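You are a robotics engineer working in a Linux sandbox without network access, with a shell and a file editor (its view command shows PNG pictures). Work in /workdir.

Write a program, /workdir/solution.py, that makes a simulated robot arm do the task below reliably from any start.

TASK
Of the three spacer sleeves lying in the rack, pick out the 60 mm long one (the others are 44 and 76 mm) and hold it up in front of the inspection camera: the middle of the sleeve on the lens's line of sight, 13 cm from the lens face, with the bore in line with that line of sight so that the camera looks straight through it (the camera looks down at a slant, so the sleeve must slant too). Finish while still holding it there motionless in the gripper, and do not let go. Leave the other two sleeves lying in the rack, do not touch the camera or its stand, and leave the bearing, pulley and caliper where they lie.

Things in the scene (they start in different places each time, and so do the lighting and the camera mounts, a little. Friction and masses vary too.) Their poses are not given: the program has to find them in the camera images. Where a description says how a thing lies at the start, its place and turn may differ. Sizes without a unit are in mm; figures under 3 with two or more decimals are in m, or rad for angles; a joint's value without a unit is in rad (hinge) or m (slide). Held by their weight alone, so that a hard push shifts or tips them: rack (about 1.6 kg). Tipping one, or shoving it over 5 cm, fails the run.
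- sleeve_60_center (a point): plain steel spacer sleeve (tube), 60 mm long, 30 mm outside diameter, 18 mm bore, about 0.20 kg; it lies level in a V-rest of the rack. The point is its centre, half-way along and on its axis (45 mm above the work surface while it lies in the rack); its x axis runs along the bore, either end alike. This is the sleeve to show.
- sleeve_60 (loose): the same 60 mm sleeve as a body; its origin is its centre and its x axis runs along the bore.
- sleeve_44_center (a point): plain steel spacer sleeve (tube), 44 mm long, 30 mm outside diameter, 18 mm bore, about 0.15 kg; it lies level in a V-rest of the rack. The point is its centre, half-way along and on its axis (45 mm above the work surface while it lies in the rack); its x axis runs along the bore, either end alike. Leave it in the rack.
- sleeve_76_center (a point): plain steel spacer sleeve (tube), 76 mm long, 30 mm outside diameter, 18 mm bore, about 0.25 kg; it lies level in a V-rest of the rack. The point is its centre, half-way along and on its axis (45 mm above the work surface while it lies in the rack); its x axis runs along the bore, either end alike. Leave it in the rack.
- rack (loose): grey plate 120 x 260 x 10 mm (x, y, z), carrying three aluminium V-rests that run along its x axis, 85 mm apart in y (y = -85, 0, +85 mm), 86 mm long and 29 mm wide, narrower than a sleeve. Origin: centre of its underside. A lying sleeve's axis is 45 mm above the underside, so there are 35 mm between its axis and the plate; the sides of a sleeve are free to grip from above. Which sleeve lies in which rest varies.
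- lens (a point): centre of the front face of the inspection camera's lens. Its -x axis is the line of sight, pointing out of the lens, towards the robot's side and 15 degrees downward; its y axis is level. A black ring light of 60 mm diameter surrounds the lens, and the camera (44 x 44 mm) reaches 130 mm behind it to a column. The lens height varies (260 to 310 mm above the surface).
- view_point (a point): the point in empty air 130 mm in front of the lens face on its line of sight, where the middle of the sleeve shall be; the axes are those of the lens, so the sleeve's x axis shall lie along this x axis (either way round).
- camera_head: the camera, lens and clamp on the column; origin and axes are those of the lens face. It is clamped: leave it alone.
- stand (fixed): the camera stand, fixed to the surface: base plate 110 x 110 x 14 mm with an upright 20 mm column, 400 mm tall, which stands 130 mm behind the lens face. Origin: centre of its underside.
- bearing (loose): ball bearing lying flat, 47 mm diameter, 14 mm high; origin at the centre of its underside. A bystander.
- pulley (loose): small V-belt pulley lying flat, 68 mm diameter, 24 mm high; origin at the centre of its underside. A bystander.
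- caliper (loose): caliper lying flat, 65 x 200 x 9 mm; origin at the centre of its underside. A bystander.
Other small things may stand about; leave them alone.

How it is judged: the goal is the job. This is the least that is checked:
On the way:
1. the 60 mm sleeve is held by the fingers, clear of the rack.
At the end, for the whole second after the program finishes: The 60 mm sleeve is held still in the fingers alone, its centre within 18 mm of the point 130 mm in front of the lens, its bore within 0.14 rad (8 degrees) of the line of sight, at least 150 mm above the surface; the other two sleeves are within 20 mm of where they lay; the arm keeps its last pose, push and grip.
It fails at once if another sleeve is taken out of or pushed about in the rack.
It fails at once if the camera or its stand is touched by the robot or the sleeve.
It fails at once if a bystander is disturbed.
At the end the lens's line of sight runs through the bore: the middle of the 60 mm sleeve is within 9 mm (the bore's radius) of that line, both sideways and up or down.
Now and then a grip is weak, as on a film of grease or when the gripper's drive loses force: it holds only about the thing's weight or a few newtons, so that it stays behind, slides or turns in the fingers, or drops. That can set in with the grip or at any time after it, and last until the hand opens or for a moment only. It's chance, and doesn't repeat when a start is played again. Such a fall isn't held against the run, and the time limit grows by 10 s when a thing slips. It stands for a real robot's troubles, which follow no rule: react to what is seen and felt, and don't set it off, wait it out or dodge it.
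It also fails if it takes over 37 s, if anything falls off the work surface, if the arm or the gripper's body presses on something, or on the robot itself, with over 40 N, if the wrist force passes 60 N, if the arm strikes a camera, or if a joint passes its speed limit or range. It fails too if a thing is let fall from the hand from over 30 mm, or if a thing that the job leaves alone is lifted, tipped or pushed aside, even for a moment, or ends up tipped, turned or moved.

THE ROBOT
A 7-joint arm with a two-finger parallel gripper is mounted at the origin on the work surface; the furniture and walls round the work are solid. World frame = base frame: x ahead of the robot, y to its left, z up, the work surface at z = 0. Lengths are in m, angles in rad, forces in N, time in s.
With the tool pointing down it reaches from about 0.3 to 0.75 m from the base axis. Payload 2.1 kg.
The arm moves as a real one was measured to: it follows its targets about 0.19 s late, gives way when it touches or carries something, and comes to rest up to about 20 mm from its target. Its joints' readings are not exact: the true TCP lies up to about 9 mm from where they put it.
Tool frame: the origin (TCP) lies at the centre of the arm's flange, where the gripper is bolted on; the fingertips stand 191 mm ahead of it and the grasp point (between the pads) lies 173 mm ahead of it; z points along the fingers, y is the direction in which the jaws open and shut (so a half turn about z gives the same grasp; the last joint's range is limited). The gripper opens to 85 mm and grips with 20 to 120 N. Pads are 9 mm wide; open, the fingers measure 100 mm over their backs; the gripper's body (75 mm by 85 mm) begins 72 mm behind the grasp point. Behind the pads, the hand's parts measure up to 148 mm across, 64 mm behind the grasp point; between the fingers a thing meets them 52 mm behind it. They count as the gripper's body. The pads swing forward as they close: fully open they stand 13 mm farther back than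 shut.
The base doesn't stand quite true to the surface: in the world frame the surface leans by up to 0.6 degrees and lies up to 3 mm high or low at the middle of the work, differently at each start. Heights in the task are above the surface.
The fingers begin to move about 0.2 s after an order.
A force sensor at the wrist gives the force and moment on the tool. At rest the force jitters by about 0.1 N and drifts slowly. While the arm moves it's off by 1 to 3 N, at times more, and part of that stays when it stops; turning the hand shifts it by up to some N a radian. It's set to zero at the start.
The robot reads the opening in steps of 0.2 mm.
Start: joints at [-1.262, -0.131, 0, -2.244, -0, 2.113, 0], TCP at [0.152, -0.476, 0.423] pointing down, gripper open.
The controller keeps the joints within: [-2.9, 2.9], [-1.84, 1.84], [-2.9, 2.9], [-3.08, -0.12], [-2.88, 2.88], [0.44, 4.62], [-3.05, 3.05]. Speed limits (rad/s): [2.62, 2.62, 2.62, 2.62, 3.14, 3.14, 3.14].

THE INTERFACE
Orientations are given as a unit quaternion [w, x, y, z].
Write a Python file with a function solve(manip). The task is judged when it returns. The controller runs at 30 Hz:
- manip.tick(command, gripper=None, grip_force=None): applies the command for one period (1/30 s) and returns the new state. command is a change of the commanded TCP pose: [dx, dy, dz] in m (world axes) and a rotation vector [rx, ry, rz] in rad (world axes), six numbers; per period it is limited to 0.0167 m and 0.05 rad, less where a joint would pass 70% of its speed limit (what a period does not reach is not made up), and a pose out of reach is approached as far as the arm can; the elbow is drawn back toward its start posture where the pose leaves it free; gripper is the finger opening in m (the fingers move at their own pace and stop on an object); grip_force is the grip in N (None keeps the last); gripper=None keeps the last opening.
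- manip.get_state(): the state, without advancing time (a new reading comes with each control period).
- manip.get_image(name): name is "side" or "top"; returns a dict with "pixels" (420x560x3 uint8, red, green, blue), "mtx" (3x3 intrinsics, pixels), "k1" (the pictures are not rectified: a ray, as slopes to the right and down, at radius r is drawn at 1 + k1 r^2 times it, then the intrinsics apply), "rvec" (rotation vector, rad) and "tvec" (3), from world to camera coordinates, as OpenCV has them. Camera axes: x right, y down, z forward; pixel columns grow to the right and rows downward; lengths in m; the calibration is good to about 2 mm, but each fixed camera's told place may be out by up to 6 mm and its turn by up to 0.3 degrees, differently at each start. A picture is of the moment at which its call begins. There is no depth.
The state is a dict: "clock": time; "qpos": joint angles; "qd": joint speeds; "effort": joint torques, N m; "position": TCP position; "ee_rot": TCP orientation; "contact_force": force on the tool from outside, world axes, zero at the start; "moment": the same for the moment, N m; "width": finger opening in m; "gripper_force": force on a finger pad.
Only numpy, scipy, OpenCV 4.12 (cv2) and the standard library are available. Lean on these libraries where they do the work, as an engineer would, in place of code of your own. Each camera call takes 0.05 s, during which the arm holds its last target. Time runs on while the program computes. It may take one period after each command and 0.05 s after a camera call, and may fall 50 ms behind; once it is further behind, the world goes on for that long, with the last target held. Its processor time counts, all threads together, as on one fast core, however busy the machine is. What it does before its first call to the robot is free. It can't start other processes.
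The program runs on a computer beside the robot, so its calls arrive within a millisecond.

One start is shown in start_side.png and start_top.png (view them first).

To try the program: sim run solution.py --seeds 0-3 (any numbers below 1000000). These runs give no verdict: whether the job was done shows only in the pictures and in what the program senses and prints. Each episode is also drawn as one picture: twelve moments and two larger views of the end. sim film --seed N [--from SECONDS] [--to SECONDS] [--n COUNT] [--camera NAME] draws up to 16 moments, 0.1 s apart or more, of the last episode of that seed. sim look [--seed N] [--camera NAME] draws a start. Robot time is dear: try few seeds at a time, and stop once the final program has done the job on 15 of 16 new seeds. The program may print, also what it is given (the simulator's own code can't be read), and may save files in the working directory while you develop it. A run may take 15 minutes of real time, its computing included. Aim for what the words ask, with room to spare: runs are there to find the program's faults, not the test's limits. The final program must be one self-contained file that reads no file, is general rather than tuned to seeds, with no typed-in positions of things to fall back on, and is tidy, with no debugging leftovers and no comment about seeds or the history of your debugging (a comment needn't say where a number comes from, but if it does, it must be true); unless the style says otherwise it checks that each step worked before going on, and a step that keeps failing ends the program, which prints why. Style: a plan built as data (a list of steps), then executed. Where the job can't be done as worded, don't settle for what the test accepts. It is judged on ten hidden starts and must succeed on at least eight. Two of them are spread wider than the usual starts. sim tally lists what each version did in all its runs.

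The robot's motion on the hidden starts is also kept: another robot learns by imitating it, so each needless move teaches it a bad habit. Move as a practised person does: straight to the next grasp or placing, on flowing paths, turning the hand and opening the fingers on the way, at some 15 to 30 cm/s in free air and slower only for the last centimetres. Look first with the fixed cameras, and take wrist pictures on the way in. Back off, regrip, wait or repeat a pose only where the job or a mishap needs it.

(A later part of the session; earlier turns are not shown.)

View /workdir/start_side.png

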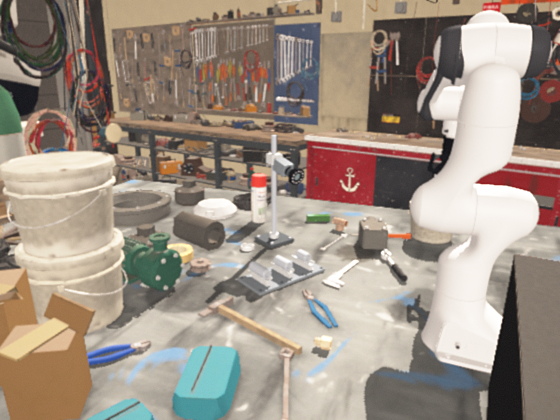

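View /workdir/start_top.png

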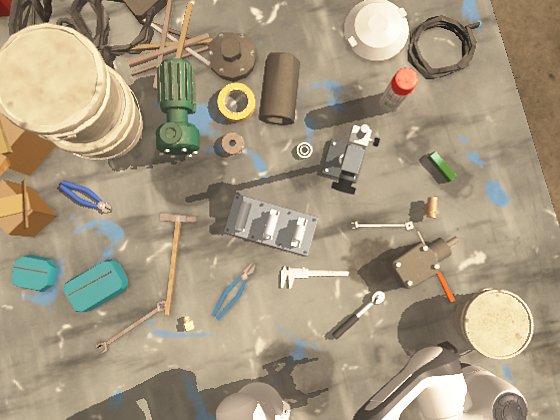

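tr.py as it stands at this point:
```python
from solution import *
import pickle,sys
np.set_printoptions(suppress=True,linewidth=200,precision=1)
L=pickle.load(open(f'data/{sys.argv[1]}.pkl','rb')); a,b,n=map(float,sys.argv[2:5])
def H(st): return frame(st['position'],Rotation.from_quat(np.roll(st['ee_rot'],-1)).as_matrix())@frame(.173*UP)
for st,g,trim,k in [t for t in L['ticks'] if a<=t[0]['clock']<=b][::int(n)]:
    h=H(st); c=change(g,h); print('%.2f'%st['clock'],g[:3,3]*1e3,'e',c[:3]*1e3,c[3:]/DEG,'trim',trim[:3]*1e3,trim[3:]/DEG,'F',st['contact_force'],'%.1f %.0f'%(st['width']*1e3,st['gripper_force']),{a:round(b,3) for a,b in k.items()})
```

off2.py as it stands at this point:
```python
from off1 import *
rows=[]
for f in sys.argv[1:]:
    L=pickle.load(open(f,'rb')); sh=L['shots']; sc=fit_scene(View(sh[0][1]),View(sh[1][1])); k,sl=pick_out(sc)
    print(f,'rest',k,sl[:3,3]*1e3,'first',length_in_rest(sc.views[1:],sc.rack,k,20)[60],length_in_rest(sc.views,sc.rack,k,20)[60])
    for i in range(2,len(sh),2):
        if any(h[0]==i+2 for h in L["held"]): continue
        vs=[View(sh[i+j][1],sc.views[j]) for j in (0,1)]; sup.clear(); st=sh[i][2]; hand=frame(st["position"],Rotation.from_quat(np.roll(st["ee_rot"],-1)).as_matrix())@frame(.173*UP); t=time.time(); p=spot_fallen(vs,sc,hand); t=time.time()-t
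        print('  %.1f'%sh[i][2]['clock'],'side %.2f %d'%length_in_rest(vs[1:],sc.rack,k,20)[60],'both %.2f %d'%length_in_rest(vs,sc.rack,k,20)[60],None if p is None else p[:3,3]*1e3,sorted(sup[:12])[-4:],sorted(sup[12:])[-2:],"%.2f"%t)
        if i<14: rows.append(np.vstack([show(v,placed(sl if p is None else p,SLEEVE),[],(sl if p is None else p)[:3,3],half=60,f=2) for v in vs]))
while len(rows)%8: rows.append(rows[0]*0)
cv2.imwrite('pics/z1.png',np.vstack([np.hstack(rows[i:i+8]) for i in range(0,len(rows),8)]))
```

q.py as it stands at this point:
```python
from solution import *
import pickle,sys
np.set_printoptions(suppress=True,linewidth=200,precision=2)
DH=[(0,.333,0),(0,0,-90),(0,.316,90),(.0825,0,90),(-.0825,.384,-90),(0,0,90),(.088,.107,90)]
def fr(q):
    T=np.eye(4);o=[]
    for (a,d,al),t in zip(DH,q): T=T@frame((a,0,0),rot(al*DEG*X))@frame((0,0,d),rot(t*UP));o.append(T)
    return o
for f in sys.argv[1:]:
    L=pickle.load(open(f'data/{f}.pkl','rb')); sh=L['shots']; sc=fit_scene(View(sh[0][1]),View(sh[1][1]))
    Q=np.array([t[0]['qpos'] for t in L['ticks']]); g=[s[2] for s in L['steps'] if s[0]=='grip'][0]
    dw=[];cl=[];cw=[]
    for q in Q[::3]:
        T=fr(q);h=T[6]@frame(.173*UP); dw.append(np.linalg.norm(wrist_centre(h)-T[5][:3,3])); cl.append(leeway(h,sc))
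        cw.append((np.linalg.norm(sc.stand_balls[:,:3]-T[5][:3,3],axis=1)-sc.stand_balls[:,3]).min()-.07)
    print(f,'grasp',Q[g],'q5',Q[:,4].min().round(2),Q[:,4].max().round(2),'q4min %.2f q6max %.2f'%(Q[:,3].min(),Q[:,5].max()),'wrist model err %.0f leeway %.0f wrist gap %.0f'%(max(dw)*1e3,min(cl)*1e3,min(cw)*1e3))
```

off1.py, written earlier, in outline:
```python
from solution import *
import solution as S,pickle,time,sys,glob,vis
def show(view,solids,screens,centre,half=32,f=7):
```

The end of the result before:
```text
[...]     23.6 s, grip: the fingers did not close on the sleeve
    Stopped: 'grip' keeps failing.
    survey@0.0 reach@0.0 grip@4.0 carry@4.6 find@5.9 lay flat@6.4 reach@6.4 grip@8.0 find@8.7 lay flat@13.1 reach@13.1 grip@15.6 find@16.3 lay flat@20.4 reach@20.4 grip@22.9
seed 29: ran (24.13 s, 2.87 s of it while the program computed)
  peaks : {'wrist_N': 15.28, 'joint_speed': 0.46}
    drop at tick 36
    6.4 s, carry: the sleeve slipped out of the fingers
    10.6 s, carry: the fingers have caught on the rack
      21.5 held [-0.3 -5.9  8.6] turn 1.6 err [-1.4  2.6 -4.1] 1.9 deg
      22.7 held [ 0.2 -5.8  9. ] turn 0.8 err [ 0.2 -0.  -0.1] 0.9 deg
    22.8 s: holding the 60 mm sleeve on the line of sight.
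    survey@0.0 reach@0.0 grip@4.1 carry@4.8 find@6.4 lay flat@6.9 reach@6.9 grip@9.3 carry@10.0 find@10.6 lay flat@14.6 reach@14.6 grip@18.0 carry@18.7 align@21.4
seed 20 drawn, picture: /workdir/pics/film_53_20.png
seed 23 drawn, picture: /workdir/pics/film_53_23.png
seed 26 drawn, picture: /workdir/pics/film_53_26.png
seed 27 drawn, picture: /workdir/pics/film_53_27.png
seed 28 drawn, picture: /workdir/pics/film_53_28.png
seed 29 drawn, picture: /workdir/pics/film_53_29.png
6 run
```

```bash
cd /workdir; export OMP_NUM_THREADS=1; python tr.py d28 7.7 8.7 3 | cut -c1-150;echo; python tr.py d28 15.4 16.3 4 | cut -c1-150; echo; python tr.py d29 9.0 10.7 3 | cut -c1-150; echo;python tr.py d23 9.8 11 3 | cut -c1-150; echo; python tr.py d26 10.9 12.2 2 | cut -c1-150;  python tr.py d26 18.9 19.9 2 | cut -c1-150; python tr.py d26 26.4 27.4 2 | cut -c1-150; python off2.py data/d2[3678].pkl | cut -c1-90; python q.py d20
```

View /workdir/pics/z1.png

View /workdir/pics/film_53_20.png

```text
7.72 [610.9 -58.1  53.9] e [-7.   0.5  4.8] [ 0.5  0.5 -0.8] trim [ 6.2 -0.9  1.3] [-0.3 -0.4  0.7] F [-1.1  1.1  0.1] 66.0 0 {'gripper': 0.066}
7.83 [611.1 -58.1  53.3] e [-5.   0.4  1.4] [ 0.5  0.4 -0.7] trim [ 6.8 -0.8  1.6] [-0.4 -0.5  0.8] F [-0.2  1.5  0.2] 66.0 0 {'gripper': 0.066}
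7.92 [611.1 -58.1  53.3] e [-3.2  0.8  0. ] [ 0.4  0.3 -0.6] trim [ 7.3 -1.   1.4] [-0.5 -0.5  1. ] F [-0.4  1.   0.4] 66.0 0 {'gripper': 0.066}
8.03 [611.1 -58.1  53.3] e [-1.9  1.4  0.1] [ 0.3  0.2 -0.5] trim [ 7.7 -1.6  1.2] [-0.6 -0.5  1.1] F [-0.7  0.8  0.1] 66.0 0 {'gripper': 0.066}
8.12 [611.1 -58.1  53.3] e [-0.9  1.5  0.8] [ 0.2  0.1 -0.3] trim [ 7.7 -1.7  1.1] [-0.6 -0.6  1.1] F [-0.8  1.3  0.3] 66.0 0 {'gripper': np.float64(0
8.22 [611.1 -58.1  53.3] e [-0.4  1.   1.1] [ 0.1  0.1 -0.2] trim [ 7.7 -1.7  1.1] [-0.6 -0.6  1.1] F [-0.6  1.6  0.2] 66.0 0 {'gripper': np.float64(0
8.32 [611.1 -58.1  53.3] e [-0.4  0.5  1.1] [ 0.1  0.1 -0.2] trim [ 7.7 -1.7  1.1] [-0.6 -0.6  1.1] F [-0.5  1.7  0.1] 52.5 0 {'gripper': np.float64(0
8.43 [611.1 -58.1  53.3] e [-0.4  0.1  1.2] [-0.   0.1 -0.1] trim [ 7.7 -1.7  1.1] [-0.6 -0.6  1.1] F [-0.5  1.5  0.1] 42.3 0 {'gripper': np.float64(0
8.53 [611.1 -58.1  53.3] e [-0.4 -0.2  1.1] [-0.1  0.1 -0.1] trim [ 7.7 -1.7  1.1] [-0.6 -0.6  1.1] F [-1.4 -0.4  1. ] 36.2 1 {'gripper': np.float64(0
8.62 [610.9 -60.2  53.3] e [-0.3 -1.   1.2] [-0.2  0.1 -0.2] trim [ 7.7 -1.7  1.1] [-0.6 -0.6  1.1] F [-0.8  0.1  0.6] 30.4 0 {'gripper': np.float64(0

15.41 [611.1 -58.1  53.3] e [-5.8 -0.3  2.7] [0.3 0.4 0.1] trim [ 6.8 -0.4  1.5] [-0.4 -0.5  0. ] F [-0.5  1.5  0.1] 66.0 0 {'gripper': 0.066}
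15.54 [611.1 -58.1  53.3] e [-3.   0.6  0.2] [0.3 0.3 0.3] trim [ 7.5 -0.7  1.2] [-0.5 -0.5 -0.1] F [-0.5  1.4  0.6] 66.0 0 {'gripper': 0.066}
15.68 [611.1 -58.1  53.3] e [-1.4  1.   0.3] [0.1 0.2 0.4] trim [ 7.8 -1.1  1. ] [-0.5 -0.6 -0.2] F [-0.6  1.6  0.7] 66.0 0 {'gripper': np.float64(0.0
15.81 [611.1 -58.1  53.3] e [-0.6  0.4  0.8] [0.  0.1 0.4] trim [ 7.8 -1.1  1. ] [-0.5 -0.6 -0.2] F [-0.4  1.4  0.1] 66.0 0 {'gripper': np.float64(0.0
15.94 [611.1 -58.1  53.3] e [-0.5 -0.2  0.9] [-0.1  0.1  0.4] trim [ 7.8 -1.1  1. ] [-0.5 -0.6 -0.2] F [-0.4  1.2 -0.2] 47.6 0 {'gripper': np.float64(
16.07 [611.1 -58.1  53.3] e [-0.5 -0.5  1. ] [-0.1  0.1  0.4] trim [ 7.8 -1.1  1. ] [-0.5 -0.6 -0.2] F [-0.5  1.1  0.3] 38.4 0 {'gripper': np.float64(
16.21 [610.9 -60.2  53.3] e [-0.4 -1.1  1. ] [-0.3  0.1  0.2] trim [ 7.8 -1.1  1. ] [-0.5 -0.6 -0.2] F [-0.9  0.8  0.5] 30.4 0 {'gripper': np.float64(

9.03 [ 436.8 -129.5   22.1] e [-6.8  2.9  8.9] [ 0.1  0.6 -0.3] trim [ 5.6 -1.1 -1.9] [-0.1 -0.3  0.4] F [-4.   0.8 -0.6] 56.0 0 {'gripper': 0.056}
9.12 [ 437.1 -129.5   20.5] e [-4.2  4.6  4.1] [ 0.1  0.5 -0.2] trim [ 5.7 -2.6 -1.5] [-0.1 -0.4  0.4] F [-4.2  2.2 -0.9] 56.0 0 {'gripper': 0.056}
9.22 [ 437.1 -129.5   20.5] e [-2.3  3.9  0.3] [ 0.1  0.4 -0.1] trim [ 5.8 -3.8 -1.3] [-0.1 -0.5  0.4] F [-3.7  2.4 -1. ] 56.0 0 {'gripper': 0.056}
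9.32 [ 435.3 -126.5   19.6] e [0.2 0.2 0.2] [ 0. -0. -0.] trim [0. 0. 0.] [0. 0. 0.] F [-10.8   4.8   6.9] 56.0 4 {}
9.43 [ 435.3 -126.5   19.6] e [0.1 0.2 0.3] [ 0.1 -0.1 -0. ] trim [0. 0. 0.] [0. 0. 0.] F [-7.6  2.9  5.9] 56.0 3 {'gripper': np.float64(0.048), 'grip
9.53 [ 432.9 -138.3   19.6] e [ 2.5 12.   0.3] [ 0.1 -0.  -0. ] trim [0. 0. 0.] [0. 0. 0.] F [-7.1  3.1  5.5] 56.0 3 {'gripper': np.float64(0.042), 'g
9.62 [ 432.9 -138.3   19.6] e [1.4 6.4 1.9] [-0.  -0.2 -0.6] trim [0. 0. 0.] [0. 0. 0.] F [-2.8  1.4  1.2] 48.3 0 {'gripper': np.float64(0.036), 'grip
9.72 [ 432.9 -138.3   19.6] e [0.7 3.  2.4] [-0.1 -0.3 -0.9] trim [0. 0. 0.] [0. 0. 0.] F [-9.4  3.4  9.8] 42.3 5 {'gripper': np.float64(0.03), 'grip_
9.82 [ 432.9 -138.3   19.6] e [-0.1  0.2  3.2] [-0.1 -0.4 -1.3] trim [0. 0. 0.] [0. 0. 0.] F [-8.8  2.5  8.7] 36.4 5 {'gripper': np.float64(0.024), 'g
9.93 [ 432.9 -138.3   19.6] e [-0.9 -2.6  3.6] [-0.1 -0.4 -1.5] trim [0. 0. 0.] [0. 0. 0.] F [-9.   0.9  8.8] 30.4 6 {'gripper': np.float64(0.018), 'g
10.03 [ 432.8 -138.3   20.3] e [-0.9 -3.   3.1] [-0.1 -0.4 -1.6] trim [0. 0. 0.] [0. 0. 0.] F [-8.2  0.5  7.9] 28.5 28 {'grip_force': 25}
10.12 [ 431.9 -138.1   23.9] e [-0.  -3.2 -0.4] [-0.2 -0.4 -1.5] trim [ 0.7  2.  -2.5] [0.1 0.3 1. ] F [-9.   0.9  8.6] 28.5 28 {'grip_force': 25}
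10.22 [ 430.6 -137.8   29.3] e [ 1.2 -3.5 -5.9] [-0.2 -0.4 -1.2] trim [ 0.9  2.8 -3. ] [0.2 0.4 1.3] F [-9.2  0.8  7.9] 28.5 28 {'grip_force': 25}
10.32 [ 428.9 -137.5   36.7] e [  2.8  -3.7 -13.2] [-0.2 -0.4 -0.8] trim [ 0.7  3.6 -2. ] [0.2 0.5 1.5] F [-6.9 -0.6  3.3] 28.5 25 {'grip_force': 25}
10.43 [ 426.7 -137.1   46.1] e [  4.6  -2.7 -22.2] [-0.1 -0.1 -0.4] trim [0.2 4.1 0.9] [0.3 0.5 1.5] F [-3.5  0.8 -2.1] 28.5 24 {'grip_force': 25}
10.53 [ 424.  -136.5   57.3] e [  6.4   1.  -31.5] [0.3 0.5 0.3] trim [-0.5  2.8  5.3] [0.1 0.3 1.2] F [-4.4  1.9 -4.6] 28.5 24 {'grip_force': 25}
10.62 [ 430.5 -133.9   30.1] e [0.2 0.4 3.3] [ 0.  -0.   0.1] trim [0. 0. 0.] [0. 0. 0.] F [-4.6  1.6 -5.3] 28.5 24 {}

9.82 [ 510.9 -111.6   21.8] e [-7.3  0.5  7.8] [ 0.3  0.5 -0.1] trim [ 6.2 -0.8 -0.8] [-0.2 -0.4  0.3] F [-1.2  1.9 -0.4] 56.0 0 {'gripper': 0.056}
9.92 [ 511.  -111.6   21.1] e [-5.   0.3  3.2] [0.2 0.4 0.1] trim [ 6.7 -0.7 -0.8] [-0.3 -0.4  0.2] F [-2.1  2.2  0.5] 56.0 0 {'gripper': 0.056}
10.02 [ 506.7 -111.2   23.1] e [0.6 0.  0.7] [-0.1 -0.1  0.1] trim [0. 0. 0.] [0. 0. 0.] F [-1.2  1.9  0.9] 56.0 0 {'gripper': np.float64(0.052), 'gri
10.12 [ 514.5 -102.2   23.9] e [-6.8 -8.8 -0.2] [-0.1 -0.1  0.1] trim [0. 0. 0.] [0. 0. 0.] F [-1.3  1.9  0.3] 56.0 0 {'gripper': np.float64(0.046), '
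10.22 [ 514.5 -102.2   23.9] e [-6.1 -6.1 -0.2] [-0.1 -0.1  0.4] trim [0. 0. 0.] [0. 0. 0.] F [-5.5 -2.5  9.3] 53.0 5 {'gripper': np.float64(0.04), 'g
10.32 [ 514.5 -102.2   23.9] e [-7.2 -7.8  0.8] [-0.3  0.1  0.3] trim [0. 0. 0.] [0. 0. 0.] F [-5.8  0.7  4.6] 46.4 2 {'gripper': np.float64(0.034), '
10.42 [ 514.5 -102.2   23.9] e [-8.3 -9.6  1.4] [-0.3  0.3  0.1] trim [0. 0. 0.] [0. 0. 0.] F [-6.1  0.6  4. ] 40.3 2 {'gripper': np.float64(0.028), '
10.52 [ 514.5 -102.2   23.9] e [-7.4 -8.6  1.9] [-0.4  0.2  0.2] trim [0. 0. 0.] [0. 0. 0.] F [-4.4 -0.8  5.6] 34.3 3 {'gripper': np.float64(0.022), '
10.62 [ 514.5 -102.2   23.9] e [ -8.5 -10.2   2.2] [-0.4  0.3  0.1] trim [0. 0. 0.] [0. 0. 0.] F [-8.3  2.9  7.2] 28.5 23 {'gripper': np.float64(0.016
10.72 [ 514.2 -102.    25.6] e [ -8.2 -10.2   0.5] [-0.5  0.4  0.1] trim [ 3.8  4.5 -1. ] [ 0.2 -0.2 -0.1] F [-7.6 -0.4  7.1] 28.2 27 {'grip_force': 2
10.82 [ 513.4 -101.7   29.8] e [ -7.3 -10.2  -3.7] [-0.5  0.4  0.2] trim [ 6.3  7.5 -1.6] [ 0.4 -0.3 -0.1] F [-7.  -1.7  5.7] 28.2 27 {'grip_force': 2
10.92 [ 506.8 -111.1   26.4] e [0.6 1.5 0.2] [ 0.  -0.   0.1] trim [0. 0. 0.] [0. 0. 0.] F [-1.8  1.3 -2.1] 28.2 25 {}

10.90 [ 313.8 -340.9  145.7] e [-23.   14.1   9.5] [ 0.5  1.6 -9.7] trim [ 3.9 -4.6 -1.3] [ 0.1 -0.   1.1] F [ 0.1 -0.  -0.1] 56.0 0 {'gripper': 0.056
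10.97 [ 321.1 -344.4  141.9] e [-22.9  13.4   8.8] [ 0.6  1.6 -9.7] trim [ 3.9 -4.6 -0.8] [ 0.  -0.1  1.1] F [-1.2 -0.1 -0.1] 56.0 0 {'gripper': 0.056
11.03 [ 328.5 -347.9  138. ] e [-23.4  13.    9. ] [ 0.6  1.5 -9.7] trim [ 4.2 -4.5 -0.5] [-0.  -0.1  1.1] F [ 0.1  1.9 -1.1] 56.0 0 {'gripper': 0.056
11.10 [ 336.1 -351.5  134. ] e [-24.3  13.    9.8] [ 0.6  1.5 -9.6] trim [ 4.5 -4.5 -0.5] [-0.  -0.2  1.2] F [ 0.7  0.1 -1. ] 56.0 0 {'gripper': 0.056
11.17 [ 344.  -355.3  129.6] e [-25.2  13.4  11.4] [ 0.6  1.4 -9.6] trim [ 4.9 -4.5 -0.8] [-0.1 -0.2  1.2] F [-0.2  1.1 -1. ] 56.0 0 {'gripper': 0.056
11.23 [ 352.3 -359.1  124.4] e [-26.3  14.   13.8] [ 0.6  1.3 -9.6] trim [ 5.2 -4.6 -1.3] [-0.1 -0.2  1.2] F [-0.3  1.2 -0.4] 56.0 0 {'gripper': 0.056
11.30 [ 361.  -363.1  117.8] e [-27.5  14.5  17.2] [ 0.6  1.2 -9.6] trim [ 5.5 -4.7 -1.8] [-0.1 -0.2  1.2] F [-0.4 -0.  -0.3] 56.0 0 {'gripper': 0.056
11.37 [ 370.4 -367.1  108.6] e [-29.3  14.8  22.6] [ 0.6  1.2 -9.6] trim [ 5.7 -4.8 -2.3] [-0.1 -0.1  1.2] F [-0.7 -0.3  0.1] 56.0 0 {'gripper': 0.056
11.43 [ 378.6 -370.4   96.7] e [-29.6  13.9  29.5] [ 0.6  1.1 -9. ] trim [ 6.1 -4.7 -2.9] [-0.1 -0.1  1.2] F [-1.9  0.4 -0.7] 56.0 0 {'gripper': 0.056
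11.50 [ 383.3 -371.7   84.2] e [-26.1  11.1  35.5] [ 0.4  0.9 -7.2] trim [ 6.3 -4.5 -3.6] [-0.1 -0.1  1.2] F [-0.6 -0.4  1.1] 56.0 0 {'gripper': 0.056
11.57 [ 385.3 -371.7   72.2] e [-19.5   7.4  38.7] [ 0.3  0.6 -4.9] trim [ 6.3 -4.2 -4.3] [-0.1 -0.1  1.1] F [-0.7 -0.1  2.5] 56.0 0 {'gripper': 0.056
11.63 [ 386.7 -371.5   61.6] e [-13.3   4.7  37.9] [ 0.1  0.4 -2.7] trim [ 5.9 -3.9 -4.9] [-0.1 -0.1  1.1] F [ 0.7 -0.4  2.4] 56.0 0 {'gripper': 0.056
11.70 [ 387.9 -371.4   52.5] e [-8.8  3.5 33.5] [ 0.1  0.4 -1.3] trim [ 5.1 -3.7 -4.9] [-0.1 -0.2  1. ] F [ 2.2  0.7 -0. ] 56.0 0 {'gripper': 0.056}
11.77 [ 389.  -371.2   44.9] e [-6.8  4.  26.9] [ 0.3  0.6 -0.6] trim [ 4.4 -3.6 -4.3] [-0.1 -0.2  0.8] F [-1.8  4.5  4.7] 56.0 2 {'gripper': 0.056}
11.83 [ 382.8 -366.1   65.1] e [ 0.5 -0.6 -1.1] [-0.1 -0.1 -0. ] trim [0. 0. 0.] [0. 0. 0.] F [-14.   16.3  26.4] 56.0 19 {}
11.90 [ 382.8 -366.1   65.1] e [ 0.1 -0.1 -0.6] [-0.1 -0.2  0. ] trim [0. 0. 0.] [0. 0. 0.] F [-7.3  9.  17.5] 56.0 12 {'gripper': 0.056}
11.97 [ 382.8 -366.1   65.1] e [ 0.2 -0.1 -0.5] [-0.1 -0.2  0. ] trim [0. 0. 0.] [0. 0. 0.] F [-6.8  7.5 14.4] 56.0 10 {'gripper': 0.056}
12.03 [ 382.8 -366.1   65.1] e [ 0.2 -0.1 -0.5] [-0.1 -0.2  0. ] trim [0. 0. 0.] [0. 0. 0.] F [-6.8  7.3 14. ] 56.0 10 {'gripper': 0.056}
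12.10 [ 382.8 -366.1   65.1] e [ 0.1 -0.  -0.6] [-0.1 -0.2  0. ] trim [0. 0. 0.] [0. 0. 0.] F [-6.9  7.4 14.3] 56.0 10 {'gripper': 0.056}
12.17 [ 382.8 -366.1   65.1] e [ 0.1 -0.  -0.6] [-0.1 -0.2  0. ] trim [0. 0. 0.] [0. 0. 0.] F [-6.9  7.5 14.3] 56.0 10 {'gripper': 0.056}
18.93 [ 306.1 -366.   134.1] e [-28.2   4.6   3.8] [ 0.6  1.  -9.7] trim [ 3.6 -2.2  4.8] [-0.  -0.2  1.2] F [-0.8  0.2 -0.4] 56.0 0 {'gripper': 0.056
18.99 [ 316.3 -366.8  130.8] e [-29.7   4.4   4.2] [ 0.6  1.  -9.7] trim [ 3.9 -2.2  4.7] [-0.  -0.2  1.2] F [-0.6  0.8  0.6] 56.0 0 {'gripper': 0.056
19.06 [ 327.1 -367.7  127. ] e [-31.5   4.3   5. ] [ 0.6  1.  -9.7] trim [ 4.3 -2.1  4.5] [-0.  -0.2  1.2] F [-0.3  0.9  0.1] 56.0 0 {'gripper': 0.056
19.12 [ 338.8 -368.6  122.2] e [-33.6   4.1   6.7] [ 0.6  1.  -9.7] trim [ 4.6 -2.   4.4] [-0.1 -0.3  1.2] F [-0.8  0.5  0. ] 56.0 0 {'gripper': 0.056
19.19 [ 351.7 -369.6  115.9] e [-36.4   4.3   9.7] [ 0.6  1.1 -9.7] trim [ 4.9 -1.9  4.1] [-0.1 -0.3  1.2] F [ 1.1 -0.2 -0.3] 56.0 0 {'gripper': 0.056
19.26 [ 365.3 -370.6  107.2] e [-38.9   4.5  14.7] [ 0.5  1.  -9.4] trim [ 5.  -1.9  3.8] [-0.1 -0.3  1.2] F [-0.7 -0.7 -0.1] 56.0 0 {'gripper': 0.056
19.32 [ 376.1 -371.3   97. ] e [-37.8   4.4  20.3] [ 0.4  0.9 -8.1] trim [ 5.1 -1.9  3.2] [-0.  -0.3  1.1] F [-0.4  0.5 -0.5] 56.0 0 {'gripper': 0.056
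19.39 [ 382.9 -371.6   85.3] e [-32.    3.9  26.2] [ 0.2  0.8 -6.2] trim [ 5.2 -1.9  2.3] [-0.  -0.3  1.1] F [ 0.9 -1.   0.8] 56.0 0 {'gripper': 0.056
19.46 [ 385.2 -371.5   73.2] e [-22.1   3.1  30.3] [ 0.1  0.6 -4. ] trim [ 5.  -1.9  1.4] [ 0.  -0.3  1. ] F [-1.  1. -1.] 56.0 0 {'gripper': 0.056}
19.52 [ 386.7 -371.3   62.4] e [-13.2   2.5  30.7] [-0.   0.4 -2.2] trim [ 4.6 -1.9  0.7] [ 0.  -0.2  1. ] F [2.  0.8 1.8] 56.0 0 {'gripper': 0.056}
19.59 [ 387.9 -371.2   53.3] e [-7.3  2.2 27.2] [ 0.   0.4 -1.1] trim [ 3.7 -1.9  0.5] [ 0.  -0.2  0.8] F [-2.9  4.1  8.1] 56.0 3 {'gripper': 0.056}
19.66 [ 389.  -371.    45.5] e [-6.6  4.2 21.7] [ 0.5  0.7 -0.5] trim [ 3.3 -2.3  1. ] [-0.1 -0.3  0.7] F [-2.3  4.4  6. ] 56.0 3 {'gripper': 0.056}
19.73 [ 383.2 -367.6   64. ] e [-0.6  1.   0.7] [0.1 0.  0. ] trim [0. 0. 0.] [0. 0. 0.] F [-9.2  9.4 16.3] 56.0 12 {}
19.79 [ 383.2 -367.6   64. ] e [-0.5  0.9  0.6] [ 0.1 -0.   0.1] trim [0. 0. 0.] [0. 0. 0.] F [-11.9  11.7  23.8] 56.0 16 {'gripper': 0.056}
19.86 [ 383.2 -367.6   64. ] e [-0.6  1.   0.7] [ 0.1 -0.   0.1] trim [0. 0. 0.] [0. 0. 0.] F [-8.5  9.2 18.8] 56.0 13 {'gripper': 0.056}
26.41 [ 310.8 -366.6  132.2] e [-27.9   4.1   3.7] [ 0.6  1.  -9.7] trim [ 2.8 -1.6  5. ] [-0.  -0.2  1.2] F [-0.2  0.3 -0.5] 56.0 0 {'gripper': 0.056
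26.48 [ 321.3 -367.4  128.7] e [-29.6   3.9   4.4] [ 0.6  1.  -9.7] trim [ 3.1 -1.6  4.8] [-0.  -0.3  1.2] F [-0.8  0.8  1.2] 56.0 0 {'gripper': 0.056
26.54 [ 332.4 -368.3  124.5] e [-31.6   3.6   5.6] [ 0.6  1.  -9.7] trim [ 3.5 -1.5  4.7] [-0.1 -0.3  1.2] F [-1.2  1.2  0.4] 56.0 0 {'gripper': 0.056
26.61 [ 344.6 -369.3  119.1] e [-34.1   3.5   7.8] [ 0.6  1.1 -9.7] trim [ 3.8 -1.4  4.5] [-0.1 -0.3  1.2] F [ 0.8  0.2 -0.3] 56.0 0 {'gripper': 0.056
26.68 [ 358.3 -370.4  111.6] e [-37.3   3.6  11.8] [ 0.6  1.1 -9.7] trim [ 4.1 -1.3  4.2] [-0.1 -0.3  1.2] F [ 0.  1. -0.] 56.0 0 {'gripper': 0.056}
26.74 [ 370.8 -371.2  102.2] e [-38.3   3.7  17.1] [ 0.5  1.  -8.9] trim [ 4.3 -1.2  3.7] [-0.  -0.3  1.1] F [-1.1  1.2 -0.8] 56.0 0 {'gripper': 0.056
26.81 [ 379.9 -371.8   91.2] e [-35.1   3.4  23. ] [ 0.3  0.9 -7.2] trim [ 4.4 -1.3  3. ] [-0.  -0.3  1.1] F [-2.   1.2  0.8] 56.0 0 {'gripper': 0.056
26.88 [ 384.3 -371.8   79. ] e [-26.8   2.7  28.4] [ 0.1  0.7 -5.2] trim [ 4.4 -1.3  2.1] [ 0.  -0.3  1. ] F [0.4 0.6 1.8] 56.0 0 {'gripper': 0.056}
26.94 [ 385.9 -371.6   67.4] e [-16.7   2.1  30.8] [ 0.   0.5 -3.1] trim [ 4.2 -1.3  1.2] [ 0.  -0.3  1. ] F [-0.4  1.1  0.5] 56.0 0 {'gripper': 0.056
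27.01 [ 387.3 -371.4   57.4] e [-9.1  1.6 29.3] [-0.   0.4 -1.6] trim [ 3.5 -1.3  0.7] [ 0.  -0.3  0.9] F [0.2 1.6 0.2] 56.0 0 {'gripper': 0.056}
27.07 [ 388.4 -371.3   48.9] e [-6.8  3.4 24.6] [ 0.4  0.7 -0.8] trim [ 2.8 -1.6  0.8] [-0.  -0.3  0.8] F [-4.   5.   5.3] 56.0 3 {'gripper': 0.056}
27.14 [ 389.4 -371.2   41.7] e [-6.3  3.5 22.5] [ 0.4  0.7 -0.5] trim [ 3.1 -2.5  1.2] [-0.2 -0.5  0.7] F [-32.7  36.8  75.1] 56.0 47 {'gripper': 0.05
data/d23.pkl rest 0 [527.7 -22.9  44.3] first (np.float64(0.5058541959953822), -1) (np.flo
  7.4 side -0.00 4 both 0.23 10 [ 511.8 -111.9   17.2] [0.42, 0.44, 0.74, 0.76] [0.22, 0.2
  12.4 side 0.02 -2 both -0.01 -13 None [0.34, 0.36, 0.39, 0.47] [0.24, 0.25] 1.39
  13.7 side 0.02 -2 both -0.00 10 None [0.32, 0.37, 0.38, 0.42] [0.27, 0.27] 1.54
  16.3 side 0.01 -2 both 0.08 -13 [ 508.9 -112.1   16.6] [0.34, 0.39, 0.72, 0.72] [0.19, 0
data/d26.pkl rest 0 [ 532.7 -146.1   43.8] first (np.float64(0.6212067957563887), 2) (np.f
  6.4 side 0.19 -11 both 0.33 8 None [0.22, 0.31, 0.32, 0.35] [0.24, 0.31] 1.64
  9.1 side 0.12 7 both 0.29 8 [ 392.6 -370.8   17.8] [0.42, 0.52, 0.8, 0.8] [0.34, 0.46] 1
  13.2 side 0.18 -16 both 0.26 8 None [0.34, 0.38, 0.39, 0.42] [0.34, 0.42] 1.29
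  16.5 side 0.13 6 both 0.26 8 [ 392.6 -370.6   18.1] [0.46, 0.49, 0.78, 0.8] [0.29, 0.31]
  21.1 side 0.14 -16 both 0.25 8 None [0.34, 0.36, 0.4, 0.44] [0.36, 0.37] 1.24
  24.1 side 0.15 4 both 0.26 8 [ 392.6 -370.7   17.7] [0.46, 0.49, 0.78, 0.8] [0.31, 0.32]
data/d27.pkl rest 2 [572.5  75.2  44.6] first (np.float64(0.4391246736828349), 4) (np.floa
  6.6 side 0.08 -14 both 0.22 -13 None [0.31, 0.31, 0.32, 0.34] [0.14, 0.31] 1.89
  9.0 side 0.08 -14 both 0.22 -13 [497.6  51.9  26.2] [0.41, 0.42, 0.46, 0.64] [0.29, 0.32
  10.5 side 0.07 -14 both 0.23 -13 [497.9  51.7  26.1] [0.32, 0.36, 0.41, 0.66] [0.32, 0.3
  12.1 side 0.09 -14 both 0.24 -13 [497.9  51.5  26.3] [0.34, 0.44, 0.44, 0.69] [0.31, 0.3
data/d28.pkl rest 1 [629.7 -59.9  44.5] first (np.float64(0.5645953223449862), 1) (np.floa
  6.4 side 0.28 19 both 0.39 -17 None [0.25, 0.25, 0.32, 0.32] [0.24, 0.25] 1.83
  10.1 side 0.31 19 both 0.23 20 None [0.36, 0.41, 0.47, 0.51] [0.25, 0.29] 1.57
  13.0 side 0.30 19 both 0.41 -17 [ 411.1 -138.9   13.2] [0.34, 0.47, 0.49, 0.49] [0.22, 0
  17.6 side 0.28 20 both 0.20 20 None [0.33, 0.36, 0.41, 0.46] [0.24, 0.27] 1.56
  20.4 side 0.30 20 both 0.40 -16 [ 410.8 -138.8   13.1] [0.44, 0.46, 0.49, 0.51] [0.22, 0
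d20 grasp [-0.17  0.4   0.19 -2.18 -0.24  2.76  0.26] q5 -0.43 0.36 q4min -2.79 q6max 2.77 wrist model err 27 leeway 25 wrist gap 39
```

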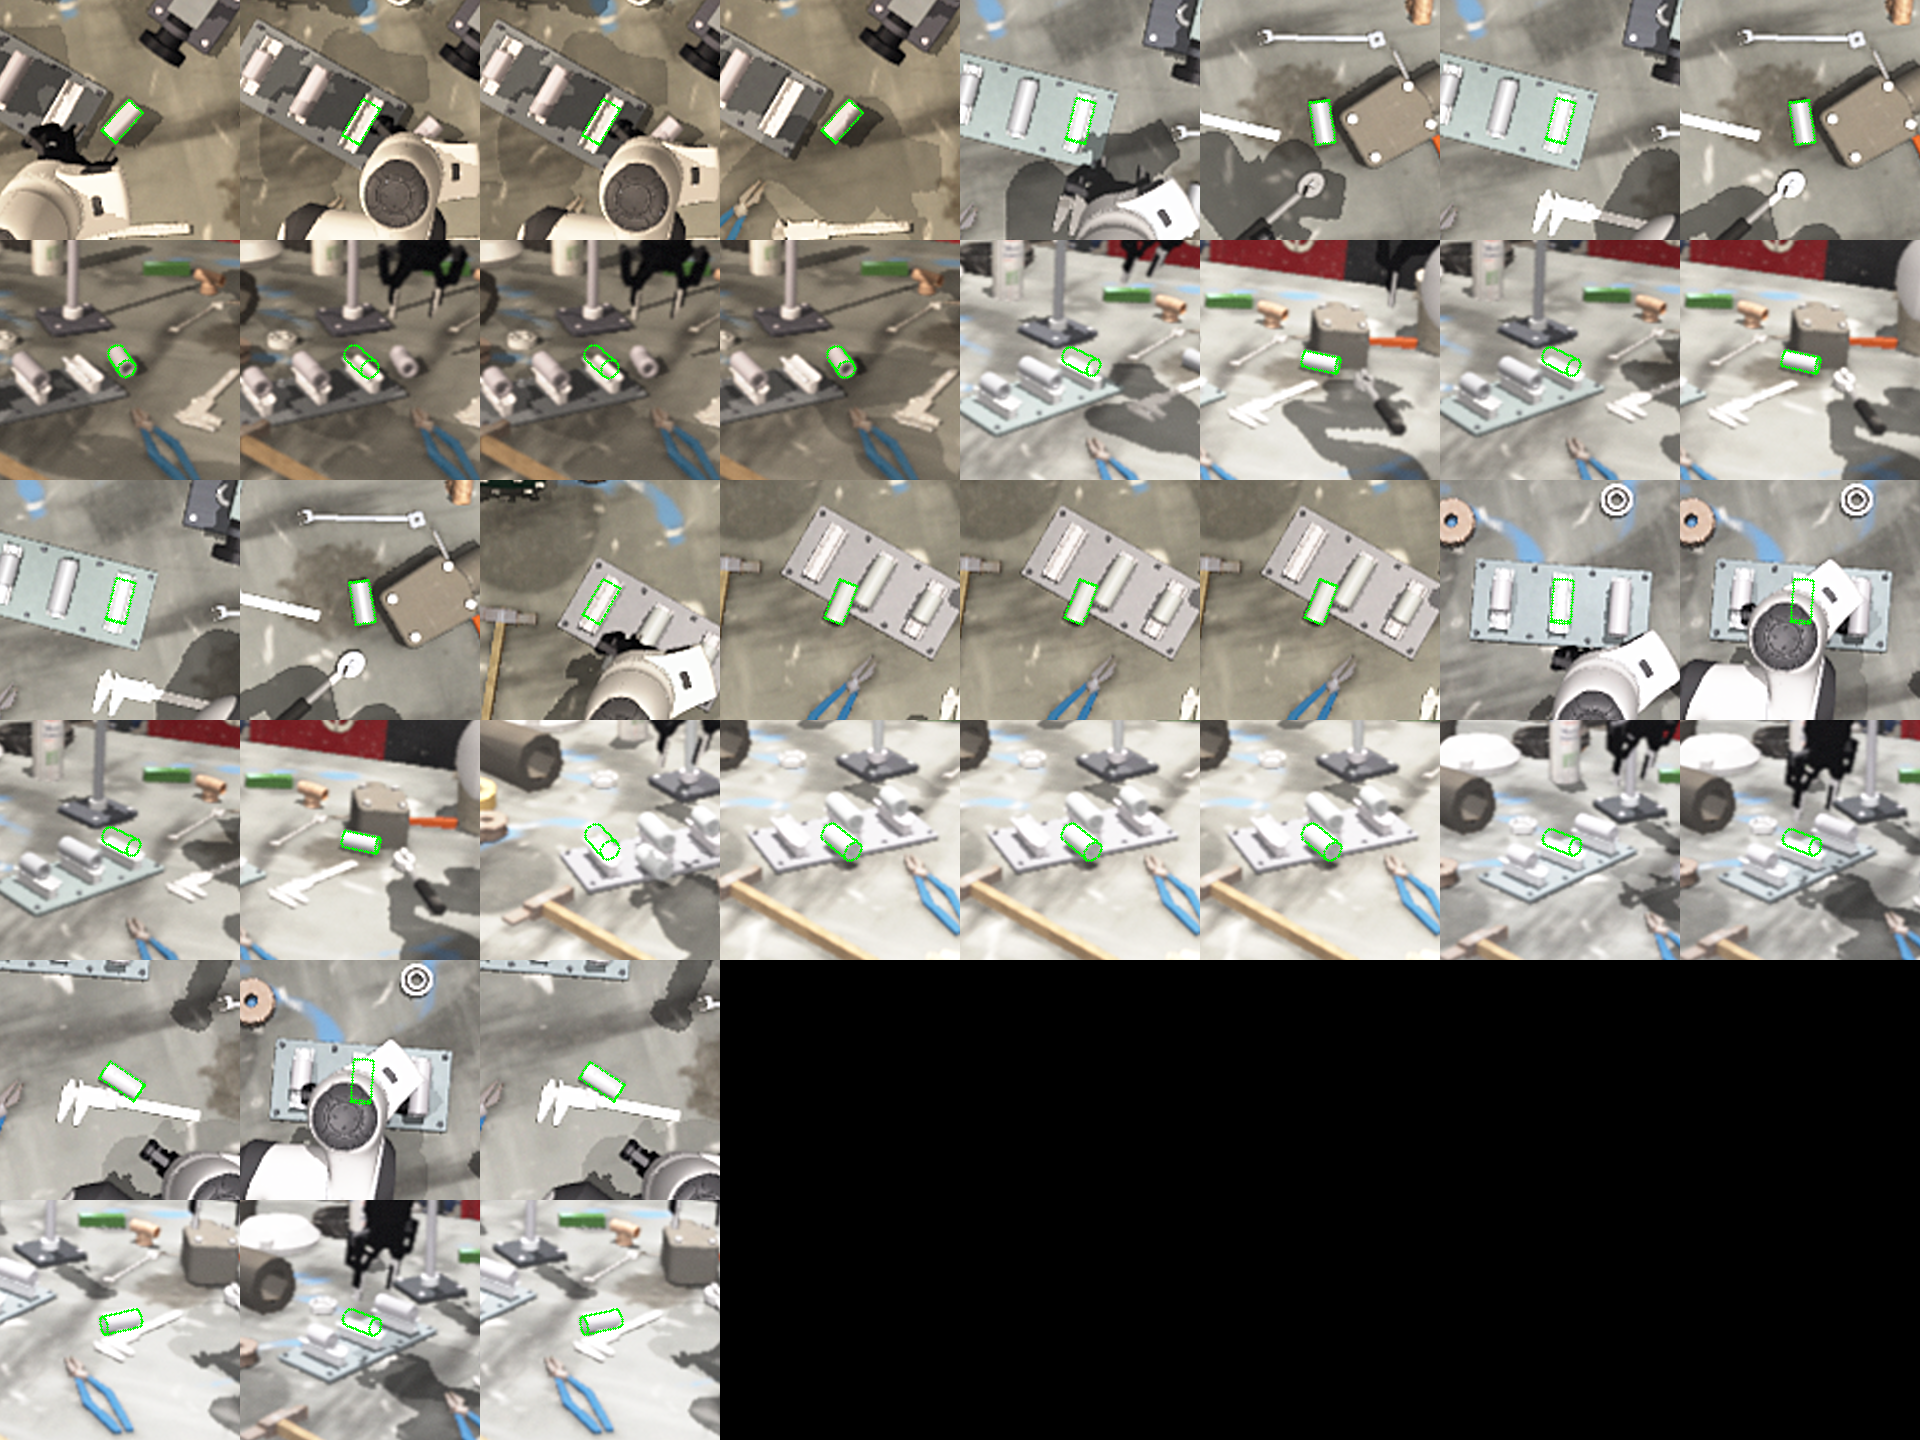

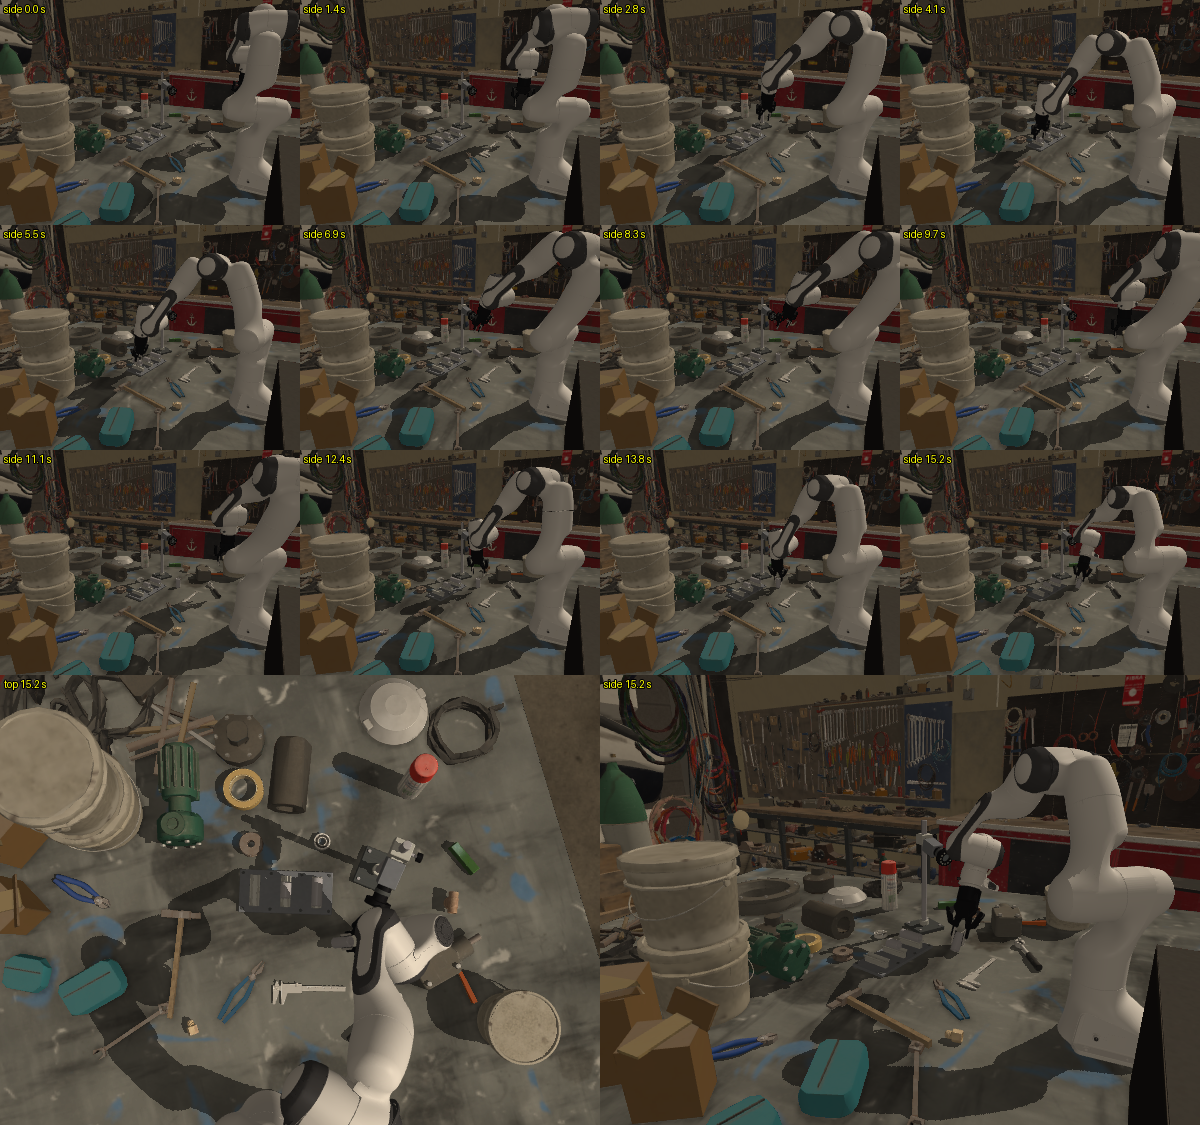

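```bash
cd /workdir; export OMP_NUM_THREADS=1; cat > off9.py <<'E'
from off1 import *
from multiprocessing import Pool
def work(f):
    L=pickle.load(open(f,'rb')); sh=L['shots']; sc=fit_scene(View(sh[0][1]),View(sh[1][1])); k,sl=pick_out(sc); o=[]
    for i in range(2,len(sh),2):
        vs=[View(sh[i+j][1],sc.views[j]) for j in (0,1)]; st=sh[i][2]; hand=frame(st["position"],Rotation.from_quat(np.roll(st["ee_rot"],-1)).as_matrix())@frame(.173*UP)
        r=rest_pose(sc.rack,k); c=[]
        for v,f0 in zip(vs,sc.views):
            ax=r[:3,0]; ac=unit(np.cross(ax,v.eye-r[:3,3])); a,b=np.mgrid[-16:17:2,-19:20:1]*MM
            px=v.project(sl[:3,3]+a[...,None]*ax+b[...,None]*ac)
            A,B=(np.diff(np.median(np.log(sample(x.image,px).mean(2)+20),0)) for x in (v,f0))
            c.append(A@B/np.linalg.norm(A)/np.linalg.norm(B))
        o.append('%s %.1f z=%.0f top %.2f side %.2f | ends side %.2f %d both %.2f %d hid %d'%(f,st['clock'],hand[2,3]*1e3,*c,*length_in_rest(vs[1:],sc.rack,k,12)[60],*length_in_rest(vs,sc.rack,k,12)[60],behind_arm(vs[0],r[:3,3],hand)))
        if any(h[0]==i+2 for h in L["held"]): o[-1]+=' HELD'; 
    return o
print(*sum(Pool(4).map(work,sys.argv[1:]),[]),sep='\n')
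E
python off9.py data/d2*.pkl data_old/r[1-3].pkl data/r[0-9].pkl | awk '!($0~/HELD/ && s[$1]++)'
```

```text
data/d20.pkl 7.5 z=258 top 0.37 side 0.17 | ends side -0.09 0 both 0.20 10 hid 0
data/d20.pkl 9.9 z=199 top 0.37 side 0.15 | ends side -0.10 0 both 0.19 10 hid 0
data/d21.pkl 6.4 z=139 top 0.99 side 0.99 | ends side 0.39 7 both 0.37 2 hid 1
data/d21.pkl 10.9 z=264 top 0.34 side 0.05 | ends side -0.12 12 both 0.16 12 hid 0 HELD
data/d22.pkl 7.2 z=236 top 0.65 side 0.11 | ends side 0.12 -12 both 0.14 -12 hid 0
data/d22.pkl 12.6 z=233 top 0.66 side 0.12 | ends side 0.15 -12 both 0.17 -12 hid 0 HELD
data/d23.pkl 7.4 z=272 top 0.65 side 0.10 | ends side -0.00 4 both 0.23 10 hid 1
data/d23.pkl 12.4 z=118 top 0.58 side 0.16 | ends side 0.02 -2 both -0.04 10 hid 0
data/d23.pkl 13.7 z=119 top 0.59 side 0.16 | ends side 0.02 -2 both -0.00 10 hid 0
data/d23.pkl 16.3 z=197 top 0.64 side 0.07 | ends side 0.01 -2 both 0.05 10 hid 0
data/d23.pkl 22.4 z=264 top 0.64 side 0.10 | ends side -0.01 5 both 0.12 5 hid 1 HELD
data/d24.pkl 6.9 z=154 top 0.51 side 0.23 | ends side 0.24 -5 both 0.24 11 hid 0
data/d24.pkl 9.6 z=194 top 0.50 side 0.23 | ends side 0.24 -4 both 0.24 11 hid 0
data/d24.pkl 12.7 z=199 top 0.51 side 0.22 | ends side 0.23 -5 both 0.23 11 hid 0
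data/d24.pkl 13.9 z=199 top 0.50 side 0.24 | ends side 0.23 -5 both 0.25 11 hid 0
data/d24.pkl 16.2 z=199 top 0.51 side 0.23 | ends side 0.24 -5 both 0.21 11 hid 0
data/d24.pkl 18.7 z=46 top 0.12 side 0.22 | ends side 0.27 0 both 0.17 1 hid 0
data/d24.pkl 26.2 z=223 top 0.07 side -0.05 | ends side 0.05 9 both 0.01 9 hid 0 HELD
data/d25.pkl 6.6 z=112 top 0.01 side 0.98 | ends side 0.72 1 both 0.61 -1 hid 1
data/d25.pkl 11.9 z=238 top 0.32 side 0.30 | ends side 0.06 -12 both 0.22 -12 hid 0 HELD
data/d26.pkl 6.4 z=204 top 0.33 side -0.06 | ends side 0.19 -11 both 0.33 8 hid 0
data/d26.pkl 9.1 z=197 top 0.33 side -0.03 | ends side 0.12 7 both 0.29 8 hid 0
data/d26.pkl 13.2 z=115 top 0.35 side -0.08 | ends side 0.11 3 both 0.26 8 hid 0
data/d26.pkl 16.5 z=191 top 0.35 side -0.05 | ends side 0.13 6 both 0.26 8 hid 0
data/d26.pkl 21.1 z=116 top 0.35 side -0.08 | ends side 0.09 5 both 0.25 8 hid 0
data/d26.pkl 24.1 z=191 top 0.34 side -0.04 | ends side 0.15 4 both 0.26 8 hid 0
data/d27.pkl 6.6 z=175 top 0.17 side 0.00 | ends side 0.03 -12 both 0.21 -12 hid 0
data/d27.pkl 9.0 z=198 top 0.17 side 0.01 | ends side 0.04 -12 both 0.21 -12 hid 0
data/d27.pkl 10.5 z=199 top 0.17 side 0.01 | ends side 0.03 -12 both 0.22 -12 hid 0
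data/d27.pkl 12.1 z=199 top 0.18 side -0.00 | ends side 0.05 -12 both 0.23 -12 hid 0
data/d28.pkl 6.4 z=173 top 0.35 side -0.11 | ends side 0.12 -7 both 0.04 -9 hid 0
data/d28.pkl 10.1 z=118 top -0.17 side -0.12 | ends side 0.14 -9 both -0.02 10 hid 1
data/d28.pkl 13.0 z=197 top 0.36 side -0.09 | ends side 0.09 -9 both 0.06 -12 hid 0
data/d28.pkl 17.6 z=118 top -0.11 side -0.11 | ends side 0.15 -7 both -0.03 10 hid 1
data/d28.pkl 20.4 z=197 top 0.36 side -0.09 | ends side 0.12 -9 both 0.06 -12 hid 0
data/d29.pkl 6.9 z=213 top 0.79 side -0.07 | ends side 0.22 -1 both 0.13 -5 hid 0
data/d29.pkl 12.1 z=132 top 0.80 side -0.09 | ends side 0.22 -1 both 0.14 -5 hid 0
data/d29.pkl 14.5 z=207 top 0.80 side -0.06 | ends side 0.25 -1 both 0.15 -5 hid 0
data/d29.pkl 21.4 z=255 top 0.81 side -0.09 | ends side 0.21 -1 both 0.14 -5 hid 0 HELD
data_old/r1.pkl 5.2 z=46 top 0.15 side 0.35 | ends side -0.16 -6 both 0.01 0 hid 1
data_old/r1.pkl 8.2 z=200 top 1.00 side 0.99 | ends side 0.55 -2 both 0.50 0 hid 0
data_old/r1.pkl 11.5 z=48 top 0.32 side 0.47 | ends side -0.12 -6 both 0.01 -2 hid 1
data_old/r1.pkl 14.5 z=200 top 1.00 side 0.99 | ends side 0.60 -2 both 0.49 0 hid 0
data_old/r2.pkl 5.6 z=48 top -0.25 side -0.19 | ends side 0.17 -3 both 0.10 -3 hid 1
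data_old/r2.pkl 12.0 z=48 top -0.20 side 1.00 | ends side 0.60 1 both 0.23 1 hid 1
data_old/r2.pkl 19.3 z=259 top -0.03 side 0.50 | ends side 0.21 -9 both 0.01 9 hid 0 HELD
data_old/r3.pkl 5.6 z=45 top 0.11 side 0.58 | ends side 0.21 1 both 0.04 0 hid 1
data_old/r3.pkl 8.7 z=200 top 1.00 side 1.00 | ends side 0.76 2 both 0.68 0 hid 0
data_old/r3.pkl 12.1 z=45 top 0.07 side 0.57 | ends side 0.14 2 both -0.01 0 hid 1
data_old/r3.pkl 17.2 z=32 top 1.00 side 1.00 | ends side 0.78 2 both 0.70 0 hid 0
data_old/r3.pkl 23.9 z=282 top 0.86 side -0.08 | ends side 0.15 -12 both 0.08 -12 hid 0 HELD
data/r0.pkl 7.2 z=235 top 0.40 side 0.20 | ends side 0.07 12 both 0.25 11 hid 0 HELD
data/r1.pkl 7.4 z=253 top 0.42 side -0.22 | ends side 0.10 4 both 0.06 -11 hid 0 HELD
data/r2.pkl 7.5 z=255 top -0.07 side 0.50 | ends side 0.23 -9 both 0.05 -4 hid 0 HELD
data/r3.pkl 7.6 z=278 top 0.87 side -0.07 | ends side 0.15 -12 both 0.08 -12 hid 0 HELD
data/r4.pkl 8.0 z=276 top 0.25 side 0.20 | ends side 0.09 -6 both 0.15 -12 hid 0 HELD
data/r5.pkl 7.0 z=244 top 0.63 side 0.26 | ends side 0.17 -7 both 0.20 -7 hid 0 HELD
data/r5.pkl 15.0 z=53 top 0.34 side 0.72 | ends side 0.22 -11 both 0.23 -12 hid 1
data/r5.pkl 18.1 z=196 top 0.98 side 0.99 | ends side 0.50 -10 both 0.46 -10 hid 0
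data/r6.pkl 8.2 z=238 top 0.52 side 0.11 | ends side 0.12 3 both 0.05 3 hid 0 HELD
data/r7.pkl 6.6 z=260 top -0.07 side -0.02 | ends side -0.17 0 both 0.06 12 hid 1 HELD
data/r8.pkl 8.4 z=239 top -0.03 side 0.07 | ends side 0.32 12 both 0.33 10 hid 0 HELD
data/r9.pkl 6.7 z=268 top 0.05 side -0.21 | ends side 0.02 3 both 0.05 10 hid 0 HELD
```

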